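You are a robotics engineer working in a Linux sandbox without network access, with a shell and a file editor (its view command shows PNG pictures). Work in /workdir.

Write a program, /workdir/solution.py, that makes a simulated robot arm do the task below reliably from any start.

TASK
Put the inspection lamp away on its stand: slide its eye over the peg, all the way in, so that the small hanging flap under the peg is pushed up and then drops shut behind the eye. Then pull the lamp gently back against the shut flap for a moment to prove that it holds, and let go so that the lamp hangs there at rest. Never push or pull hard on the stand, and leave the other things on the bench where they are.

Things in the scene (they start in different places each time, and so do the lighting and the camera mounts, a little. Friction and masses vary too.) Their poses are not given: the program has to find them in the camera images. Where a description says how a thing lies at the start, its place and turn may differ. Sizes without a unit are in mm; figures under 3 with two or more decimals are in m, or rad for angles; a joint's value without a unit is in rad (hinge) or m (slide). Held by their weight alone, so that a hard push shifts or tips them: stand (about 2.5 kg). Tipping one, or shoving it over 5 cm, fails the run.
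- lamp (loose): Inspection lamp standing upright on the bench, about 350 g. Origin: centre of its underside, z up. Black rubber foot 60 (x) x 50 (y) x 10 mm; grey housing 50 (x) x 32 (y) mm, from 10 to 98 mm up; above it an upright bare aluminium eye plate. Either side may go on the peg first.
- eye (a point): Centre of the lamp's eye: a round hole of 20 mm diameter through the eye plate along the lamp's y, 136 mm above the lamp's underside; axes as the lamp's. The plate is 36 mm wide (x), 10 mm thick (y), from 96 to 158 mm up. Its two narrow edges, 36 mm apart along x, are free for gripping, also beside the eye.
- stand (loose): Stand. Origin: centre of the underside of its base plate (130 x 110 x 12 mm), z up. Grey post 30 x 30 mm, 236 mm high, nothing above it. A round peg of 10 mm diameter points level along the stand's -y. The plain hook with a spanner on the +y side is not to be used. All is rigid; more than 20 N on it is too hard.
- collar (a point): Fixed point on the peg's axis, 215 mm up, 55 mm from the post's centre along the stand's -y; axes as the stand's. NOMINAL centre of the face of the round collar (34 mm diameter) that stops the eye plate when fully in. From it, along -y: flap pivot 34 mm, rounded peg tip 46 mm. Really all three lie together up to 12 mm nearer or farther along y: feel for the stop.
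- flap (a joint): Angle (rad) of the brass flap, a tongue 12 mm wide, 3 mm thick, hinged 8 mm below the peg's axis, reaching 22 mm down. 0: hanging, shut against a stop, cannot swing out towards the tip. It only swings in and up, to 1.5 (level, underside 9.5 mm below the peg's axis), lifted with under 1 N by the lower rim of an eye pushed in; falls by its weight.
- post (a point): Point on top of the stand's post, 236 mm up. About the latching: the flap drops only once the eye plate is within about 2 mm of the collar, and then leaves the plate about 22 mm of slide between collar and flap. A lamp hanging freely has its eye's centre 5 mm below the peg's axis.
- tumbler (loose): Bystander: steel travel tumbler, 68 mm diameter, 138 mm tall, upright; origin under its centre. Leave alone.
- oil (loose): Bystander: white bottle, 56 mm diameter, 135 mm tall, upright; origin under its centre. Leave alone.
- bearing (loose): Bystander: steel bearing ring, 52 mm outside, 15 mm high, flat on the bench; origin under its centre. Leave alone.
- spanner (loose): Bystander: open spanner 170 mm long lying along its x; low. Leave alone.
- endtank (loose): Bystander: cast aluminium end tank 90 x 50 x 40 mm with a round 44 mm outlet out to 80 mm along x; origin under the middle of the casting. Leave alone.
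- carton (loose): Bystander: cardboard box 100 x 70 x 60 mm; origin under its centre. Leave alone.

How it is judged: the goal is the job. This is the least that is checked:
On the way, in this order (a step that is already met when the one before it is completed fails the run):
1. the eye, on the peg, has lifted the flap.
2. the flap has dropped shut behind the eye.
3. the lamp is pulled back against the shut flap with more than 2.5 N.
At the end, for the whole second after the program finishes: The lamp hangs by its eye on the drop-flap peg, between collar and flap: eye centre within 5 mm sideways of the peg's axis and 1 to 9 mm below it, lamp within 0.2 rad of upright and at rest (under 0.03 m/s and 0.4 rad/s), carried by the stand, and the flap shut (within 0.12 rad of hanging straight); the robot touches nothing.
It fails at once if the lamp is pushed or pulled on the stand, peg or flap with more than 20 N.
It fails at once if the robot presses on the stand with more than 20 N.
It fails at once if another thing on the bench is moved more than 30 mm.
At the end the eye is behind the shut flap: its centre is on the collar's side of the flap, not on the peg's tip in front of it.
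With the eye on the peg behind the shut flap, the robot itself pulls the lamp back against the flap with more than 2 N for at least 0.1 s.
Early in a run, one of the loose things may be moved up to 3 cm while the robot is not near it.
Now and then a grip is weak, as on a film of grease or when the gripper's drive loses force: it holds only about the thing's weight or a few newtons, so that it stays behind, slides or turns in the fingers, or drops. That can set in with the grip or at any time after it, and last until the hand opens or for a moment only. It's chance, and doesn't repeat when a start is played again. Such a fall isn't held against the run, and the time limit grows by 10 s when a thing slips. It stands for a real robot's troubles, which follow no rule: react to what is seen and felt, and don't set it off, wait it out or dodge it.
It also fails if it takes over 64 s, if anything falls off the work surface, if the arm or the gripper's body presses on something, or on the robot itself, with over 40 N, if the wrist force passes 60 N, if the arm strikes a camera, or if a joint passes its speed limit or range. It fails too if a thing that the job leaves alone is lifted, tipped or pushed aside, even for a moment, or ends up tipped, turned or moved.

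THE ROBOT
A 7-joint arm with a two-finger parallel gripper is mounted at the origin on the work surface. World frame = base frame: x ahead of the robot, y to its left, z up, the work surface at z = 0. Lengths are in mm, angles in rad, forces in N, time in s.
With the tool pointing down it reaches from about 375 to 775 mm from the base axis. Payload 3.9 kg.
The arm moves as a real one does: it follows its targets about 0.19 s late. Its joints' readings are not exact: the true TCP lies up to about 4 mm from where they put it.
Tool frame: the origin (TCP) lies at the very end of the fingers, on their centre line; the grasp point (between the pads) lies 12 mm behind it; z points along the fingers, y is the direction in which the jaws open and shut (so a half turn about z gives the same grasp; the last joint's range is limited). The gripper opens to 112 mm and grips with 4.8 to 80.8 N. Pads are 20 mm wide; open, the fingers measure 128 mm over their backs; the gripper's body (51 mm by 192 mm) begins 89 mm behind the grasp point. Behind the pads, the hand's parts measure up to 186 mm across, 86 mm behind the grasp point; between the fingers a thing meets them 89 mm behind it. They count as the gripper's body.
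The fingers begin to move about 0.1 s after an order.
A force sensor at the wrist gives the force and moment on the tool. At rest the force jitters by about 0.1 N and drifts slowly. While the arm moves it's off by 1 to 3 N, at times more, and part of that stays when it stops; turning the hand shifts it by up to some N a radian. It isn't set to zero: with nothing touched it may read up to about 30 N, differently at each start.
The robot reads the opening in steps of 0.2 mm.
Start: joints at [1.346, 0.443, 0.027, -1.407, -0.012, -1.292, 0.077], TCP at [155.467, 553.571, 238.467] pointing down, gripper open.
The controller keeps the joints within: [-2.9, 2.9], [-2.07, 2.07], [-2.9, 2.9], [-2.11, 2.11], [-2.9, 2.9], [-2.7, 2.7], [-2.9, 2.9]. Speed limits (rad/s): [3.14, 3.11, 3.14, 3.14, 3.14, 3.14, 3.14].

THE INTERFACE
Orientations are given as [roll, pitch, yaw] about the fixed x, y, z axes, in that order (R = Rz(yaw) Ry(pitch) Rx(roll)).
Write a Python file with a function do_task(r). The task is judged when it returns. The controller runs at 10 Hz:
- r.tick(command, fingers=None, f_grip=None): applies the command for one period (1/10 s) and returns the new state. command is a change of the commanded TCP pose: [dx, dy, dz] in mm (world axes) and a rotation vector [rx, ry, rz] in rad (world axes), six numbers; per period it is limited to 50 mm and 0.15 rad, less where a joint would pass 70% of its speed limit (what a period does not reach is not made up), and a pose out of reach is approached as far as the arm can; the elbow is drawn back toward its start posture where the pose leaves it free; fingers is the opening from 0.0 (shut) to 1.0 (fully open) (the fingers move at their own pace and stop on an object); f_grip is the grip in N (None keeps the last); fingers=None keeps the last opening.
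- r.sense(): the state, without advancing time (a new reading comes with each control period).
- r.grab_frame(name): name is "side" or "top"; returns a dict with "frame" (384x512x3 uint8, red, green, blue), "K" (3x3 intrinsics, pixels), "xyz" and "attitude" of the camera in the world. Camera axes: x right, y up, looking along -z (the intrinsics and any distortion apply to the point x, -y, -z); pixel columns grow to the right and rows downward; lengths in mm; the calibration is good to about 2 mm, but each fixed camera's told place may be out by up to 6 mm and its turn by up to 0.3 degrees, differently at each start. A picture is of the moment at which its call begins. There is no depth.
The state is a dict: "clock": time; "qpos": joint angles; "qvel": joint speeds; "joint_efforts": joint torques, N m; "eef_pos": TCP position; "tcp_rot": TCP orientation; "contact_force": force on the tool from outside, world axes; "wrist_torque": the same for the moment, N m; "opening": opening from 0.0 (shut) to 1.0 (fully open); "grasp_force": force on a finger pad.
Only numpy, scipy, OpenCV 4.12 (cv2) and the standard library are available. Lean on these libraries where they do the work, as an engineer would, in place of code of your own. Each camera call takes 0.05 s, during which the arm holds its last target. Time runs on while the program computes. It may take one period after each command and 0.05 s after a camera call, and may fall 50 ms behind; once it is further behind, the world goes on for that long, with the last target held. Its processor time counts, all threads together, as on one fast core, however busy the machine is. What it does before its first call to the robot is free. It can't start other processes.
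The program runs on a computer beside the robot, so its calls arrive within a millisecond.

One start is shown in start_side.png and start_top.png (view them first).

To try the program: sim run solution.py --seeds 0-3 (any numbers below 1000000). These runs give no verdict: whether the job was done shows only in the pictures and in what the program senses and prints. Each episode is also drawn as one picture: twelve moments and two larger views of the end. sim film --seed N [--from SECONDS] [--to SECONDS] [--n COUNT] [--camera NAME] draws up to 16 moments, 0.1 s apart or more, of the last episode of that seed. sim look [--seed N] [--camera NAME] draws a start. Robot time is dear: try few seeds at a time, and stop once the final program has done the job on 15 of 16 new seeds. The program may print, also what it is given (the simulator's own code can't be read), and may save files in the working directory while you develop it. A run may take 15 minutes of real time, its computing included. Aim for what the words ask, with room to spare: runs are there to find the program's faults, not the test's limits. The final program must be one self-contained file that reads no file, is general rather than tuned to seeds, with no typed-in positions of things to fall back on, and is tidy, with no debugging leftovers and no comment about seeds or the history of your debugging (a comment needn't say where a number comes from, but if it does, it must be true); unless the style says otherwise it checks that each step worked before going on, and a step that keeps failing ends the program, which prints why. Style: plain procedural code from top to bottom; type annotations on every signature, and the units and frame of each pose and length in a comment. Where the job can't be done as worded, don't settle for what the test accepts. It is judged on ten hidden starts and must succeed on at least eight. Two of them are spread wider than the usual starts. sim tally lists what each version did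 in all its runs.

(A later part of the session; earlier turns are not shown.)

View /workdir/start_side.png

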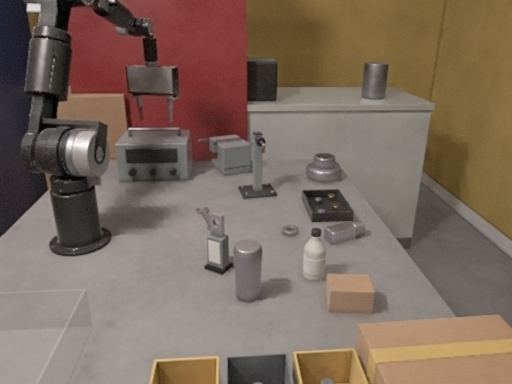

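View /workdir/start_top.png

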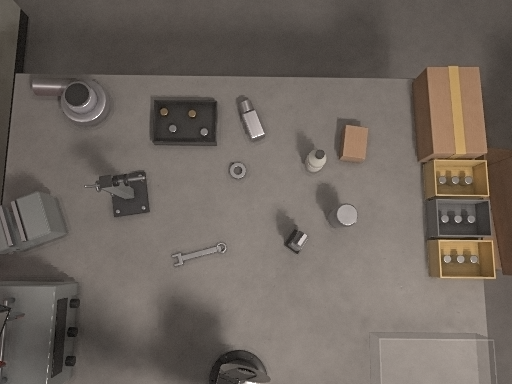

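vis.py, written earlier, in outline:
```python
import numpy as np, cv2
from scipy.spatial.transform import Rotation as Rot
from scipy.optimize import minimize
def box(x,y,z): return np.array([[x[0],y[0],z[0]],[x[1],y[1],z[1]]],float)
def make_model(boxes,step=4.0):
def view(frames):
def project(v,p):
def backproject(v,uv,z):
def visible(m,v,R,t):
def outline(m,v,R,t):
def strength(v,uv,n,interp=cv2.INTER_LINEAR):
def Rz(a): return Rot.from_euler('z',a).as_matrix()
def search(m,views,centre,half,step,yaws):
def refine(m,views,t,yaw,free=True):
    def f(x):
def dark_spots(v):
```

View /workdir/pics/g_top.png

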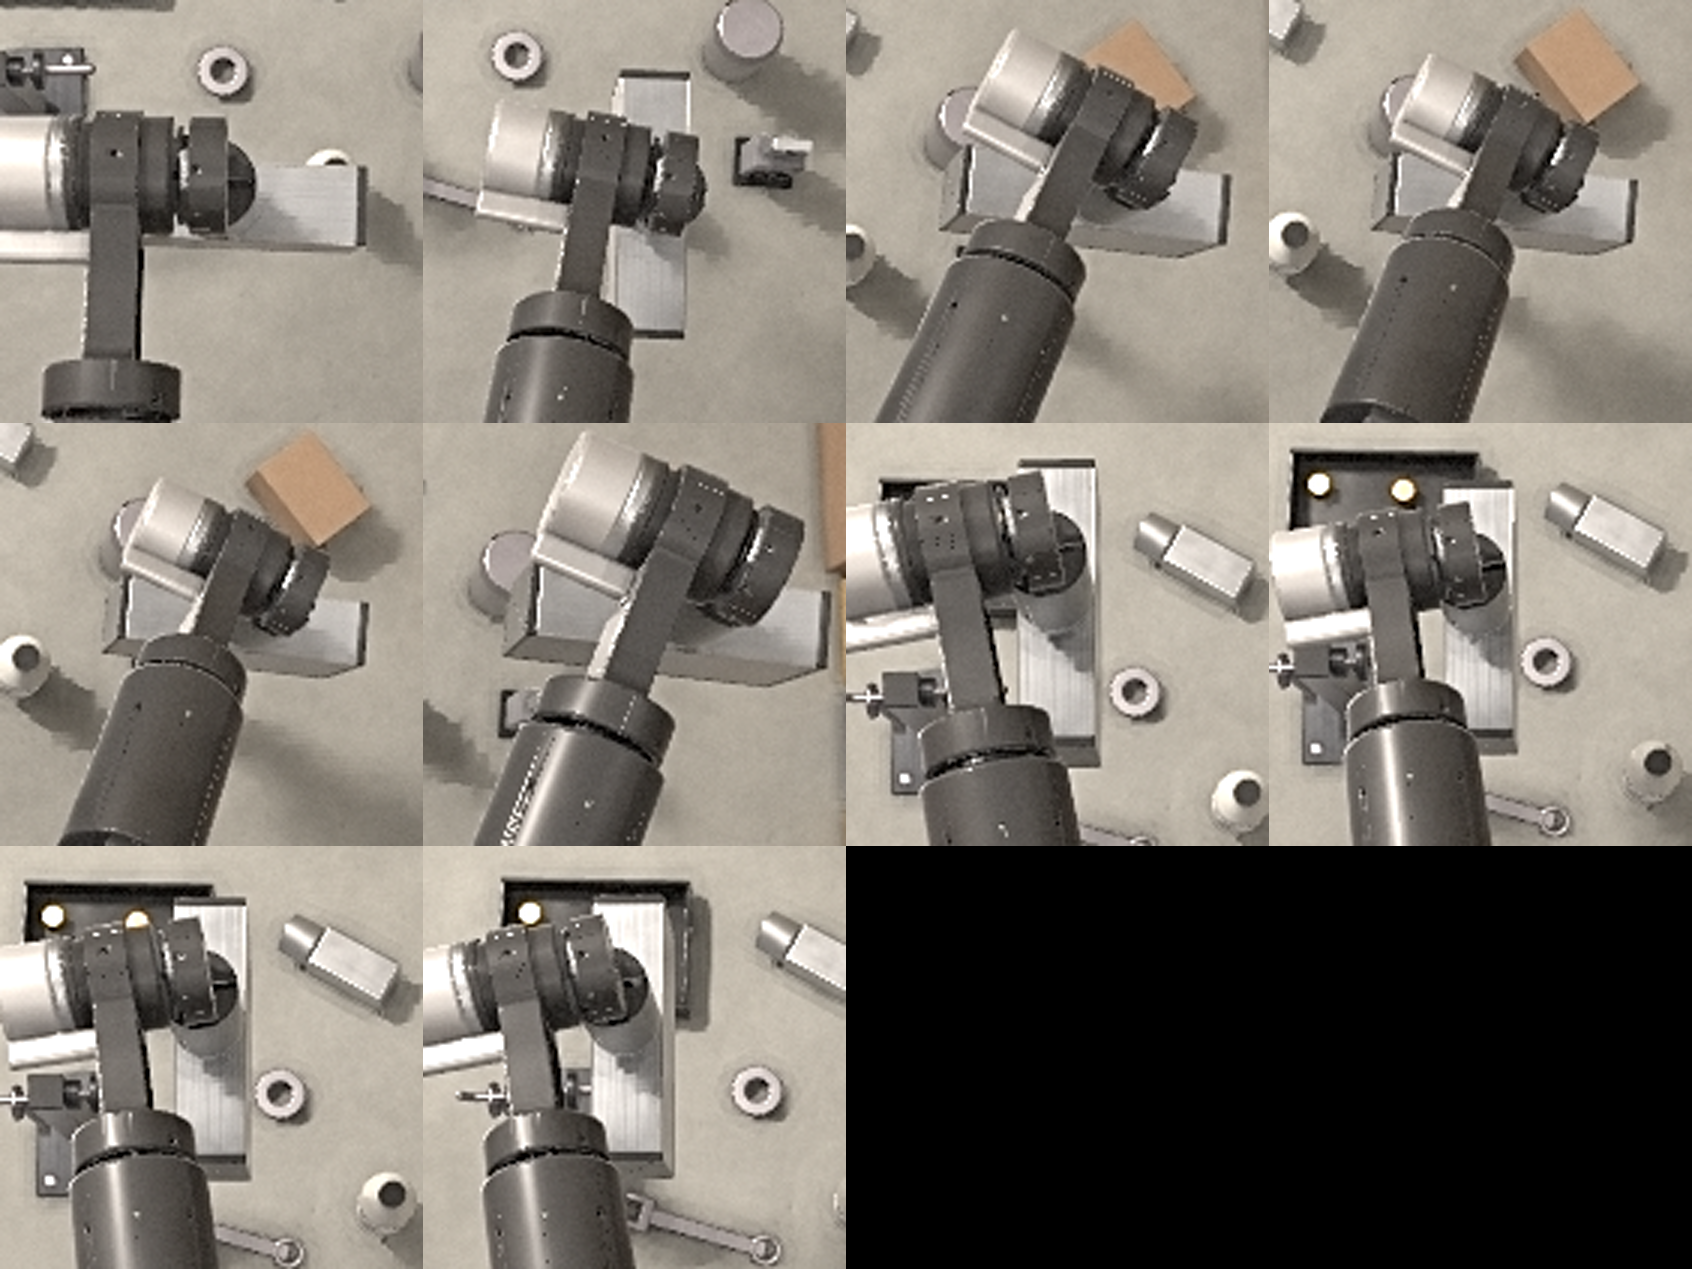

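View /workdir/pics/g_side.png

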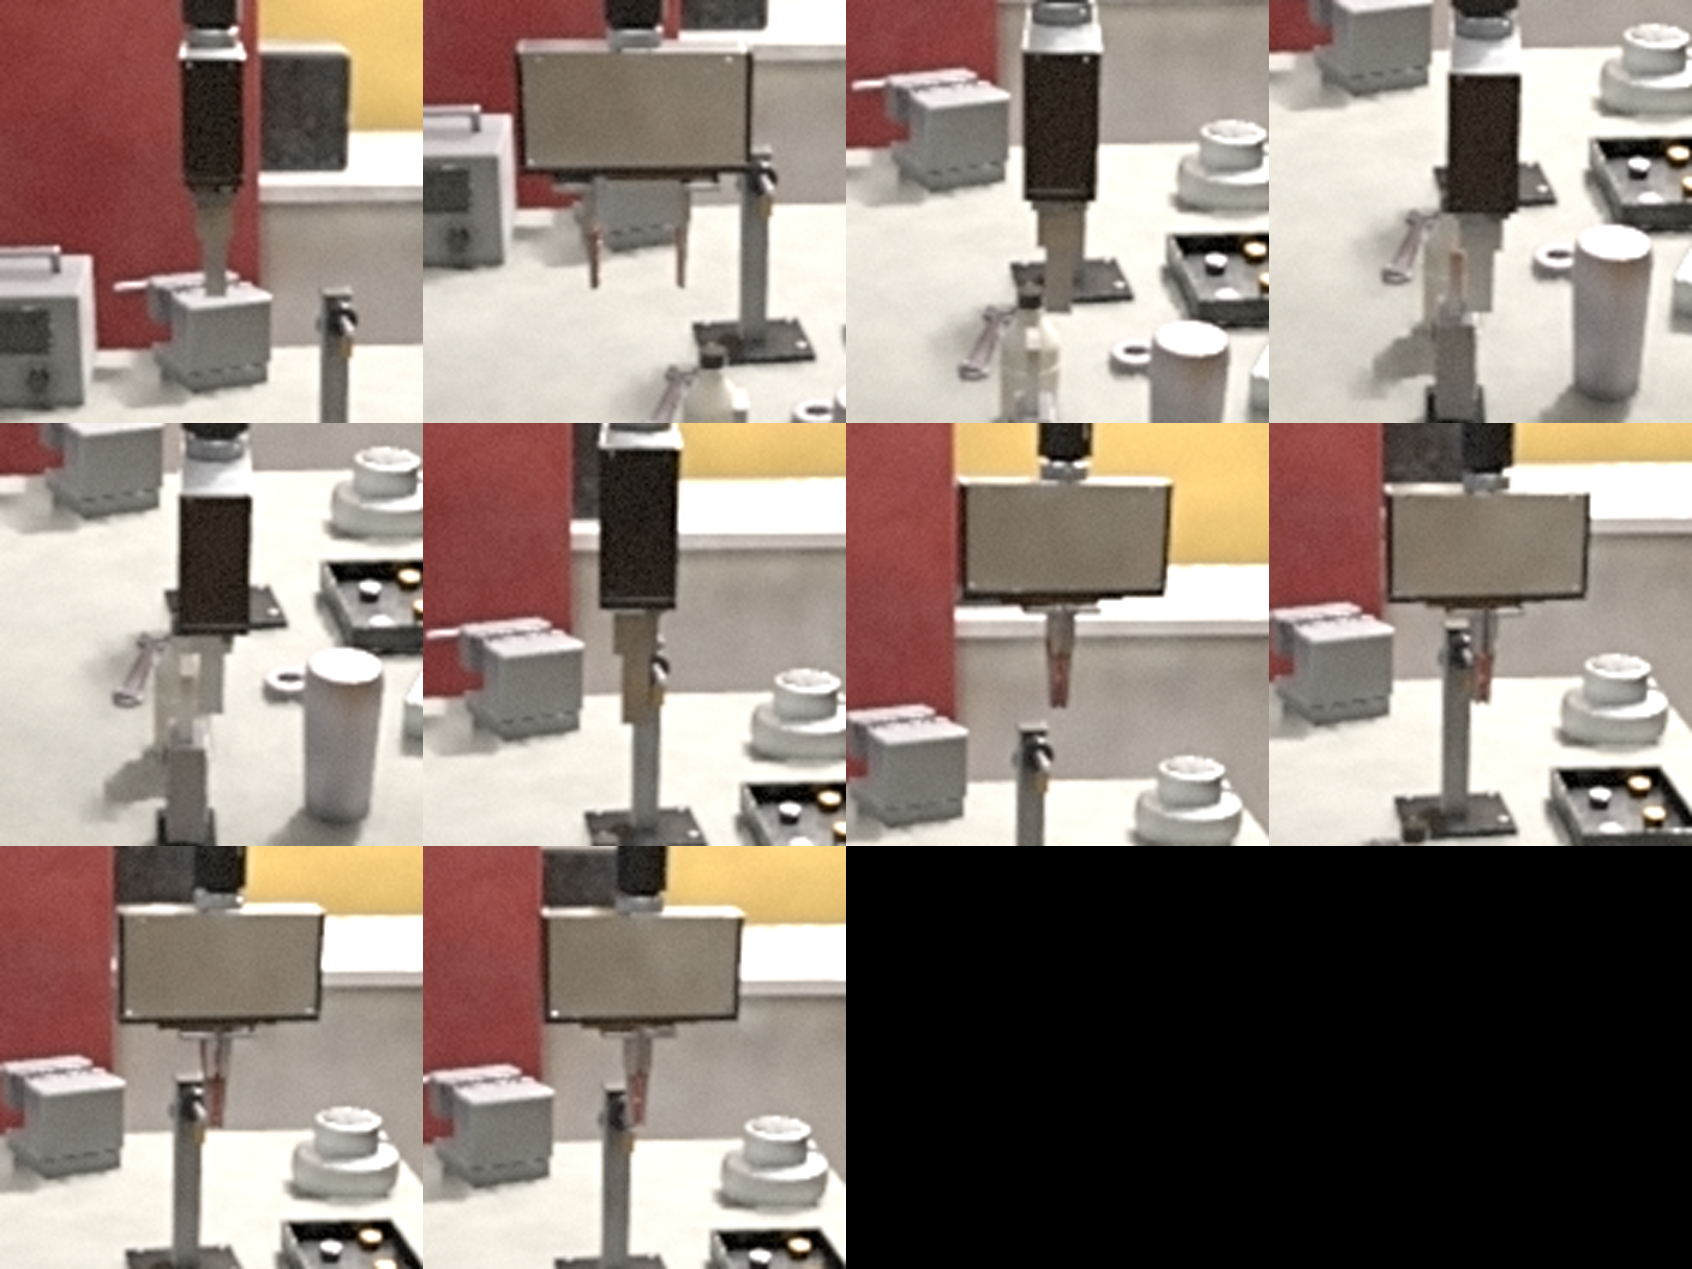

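```bash
cd /workdir; cat > p2.py <<'E'
import pickle,numpy as np,cv2
np.set_printoptions(precision=2,suppress=True,linewidth=200)
LOG,SH=pickle.load(open('data/e1.pkl','rb'))
from vis import *
G=make_model([box((-25.5,25.5),(-96,96),(-205,-105))],5)
T=[]
for k in (0,1,3,6,7,9):
    h=SH[k]; R=Rot.from_euler('xyz',h['s']['tcp_rot']).as_matrix(); t=h['s']['eef_pos']
    print(h['s']['tcp_rot'],t,h['top'][0]['xyz'],h['side'][0]['xyz'])
    for c in('top','side'): T.append(draw(G,view(h[c]),R,t,half=52,z=4))
cv2.imwrite('pics/z.png',np.vstack([np.hstack(T[k*4:k*4+4]) for k in range(3)]))
h=SH[1];V=[view(h['top']),view(h['side'])]
b=search(LAMP,V,np.array([525,-257,0.]),40,2,np.arange(0,3.14,.1));print(b,refine(LAMP,V,b[1],b[2]))
b=search(STAND,V,np.array([585,200,0.]),40,2,np.arange(-.5,.5,.05));print(b,refine(STAND,V,b[1],b[2]))
E
python3 p2.py
```

View /workdir/pics/z.png

```text
[ 3.14 -0.    0.  ] [450.4   -0.95 300.46] [ 379.63  -21.99 1309.21] [  431.71 -1152.31   602.4 ]
[-3.14 -0.    1.57] [ 449.68 -100.09  198.82] [ 379.63  -21.99 1309.21] [  431.71 -1152.31   602.4 ]
[ 3.14  0.   -0.08] [ 525.55 -257.34  123.37] [ 379.63  -21.99 1309.21] [  431.71 -1152.31   602.4 ]
[-3.14 -0.    1.61] [592.91  50.52 299.56] [ 379.63  -21.99 1309.21] [  431.71 -1152.31   602.4 ]
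[-3.14 -0.    1.61] [592.92  49.81 199.96] [ 379.63  -21.99 1309.21] [  431.71 -1152.31   602.4 ]
[ 3.14 -0.    1.61] [591.84  91.78 230.14] [ 379.63  -21.99 1309.21] [  431.71 -1152.31   602.4 ]
(np.float64(0.32897827642423727), array([ 525., -257.,    0.]), np.float64(1.5)) (np.float64(0.3620572233703556), array([ 524.66, -256.16,    0.  ]), np.float64(1.5055978369337604), array([1.01, 0.49]))
(np.float64(0.35662788157968406), array([585., 198.,   0.]), np.float64(0.04999999999999982)) (np.float64(0.4189976744013296), array([585.76, 199.48,   0.  ]), np.float64(0.04240123939103137), array([0.8 , 1.36]))
```

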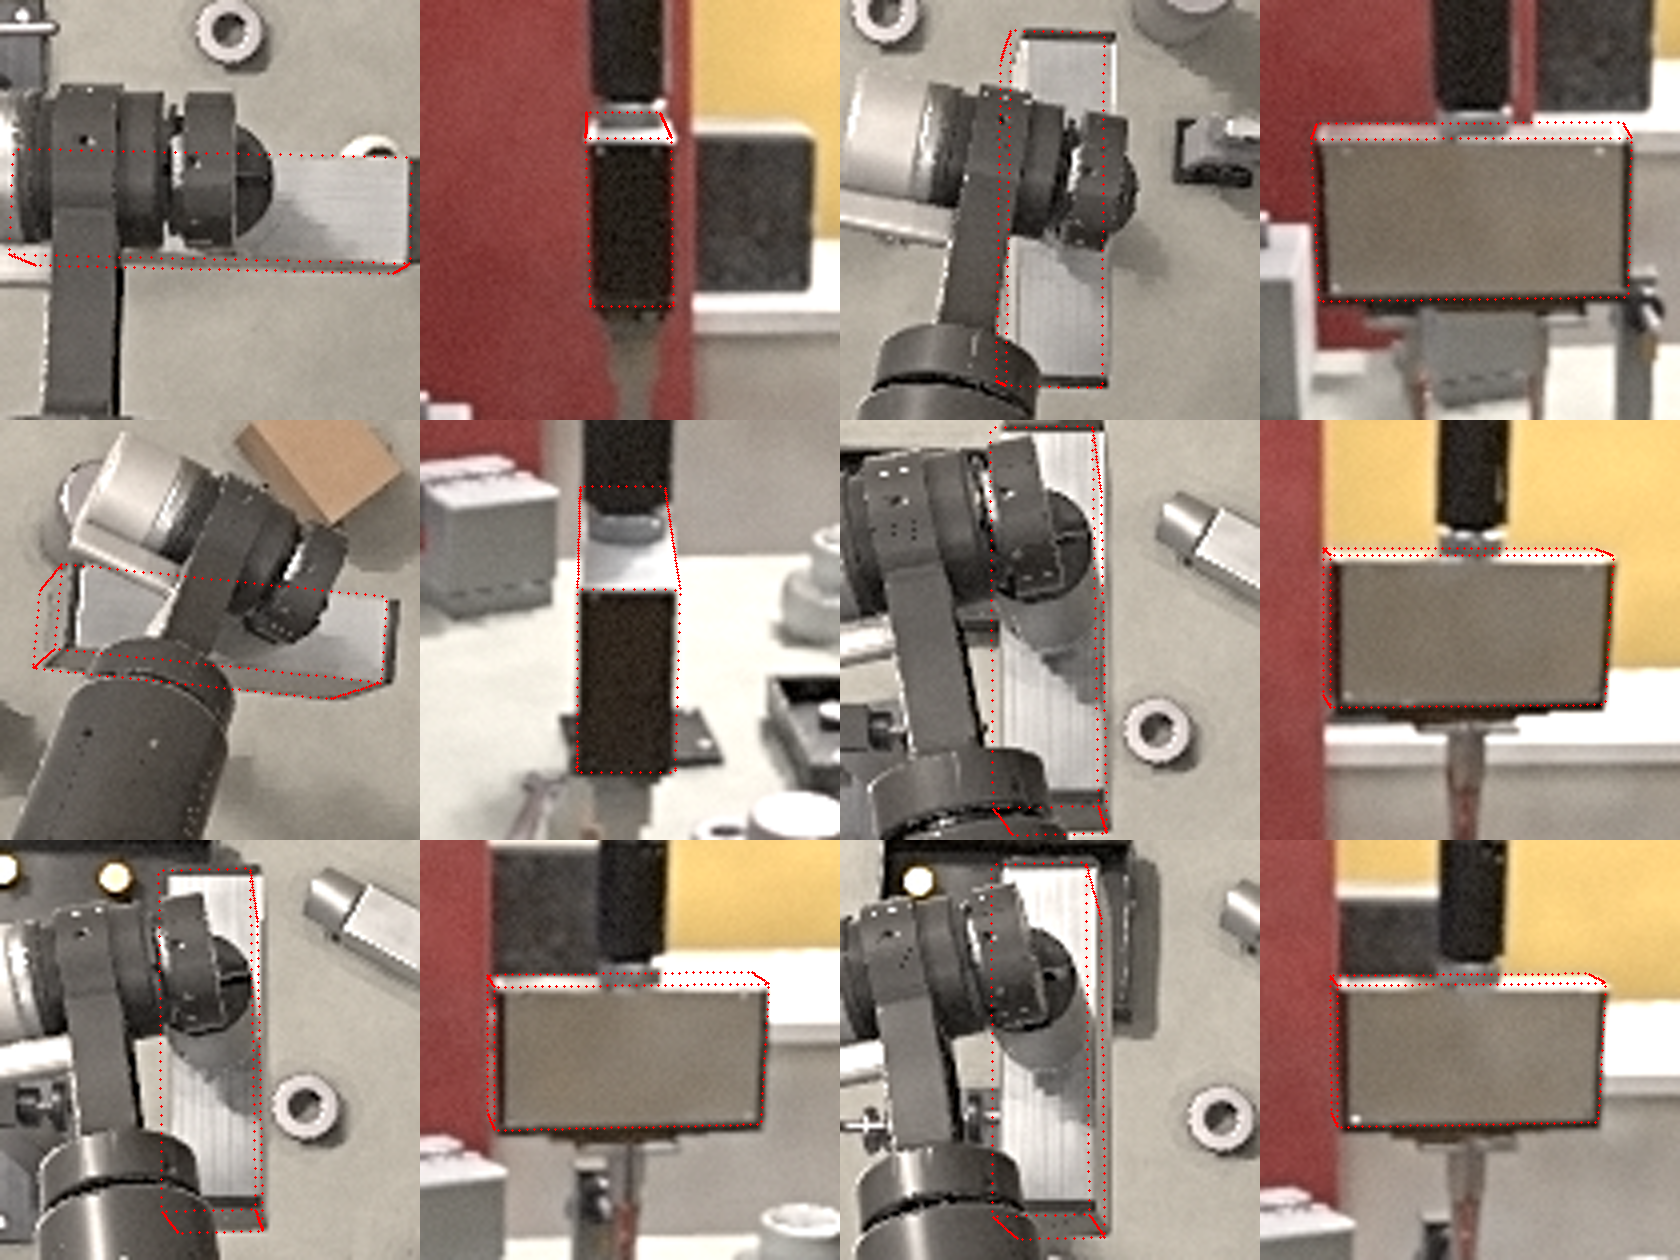

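```bash
cd /workdir; cat > p2.py <<'E'
import pickle,numpy as np,cv2
np.set_printoptions(precision=2,suppress=True,linewidth=200)
LOG,SH=pickle.load(open('data/e1.pkl','rb'))
from vis import *
T=[]
for k in (1,2,3,9):
    h=SH[k]; v=view(h['side']);t=view(h['top'])
    T+=[draw(LAMP,v,Rz(1.49),np.array([525,-257,0.])),draw(STAND,v,Rz(.044),np.array([586,199,0.])),draw(LAMP,t,Rz(1.49),np.array([525,-257,0.])),draw(STAND,t,Rz(.044),np.array([586,199,0.]))]
    print(project(v,h['s']['eef_pos']),project(v,np.array([590.5,99,215])))
cv2.imwrite('pics/z.png',np.vstack([np.hstack(T[k*4:k*4+4]) for k in range(4)]))
E
python3 p2.py
```

View /workdir/pics/z.png

```text
[235.56 181.05] [279.78 152.01]
[270.04 203.07] [279.78 152.01]
[269.64 233.72] [279.78 152.01]
[280.6  147.94] [279.78 152.01]
```

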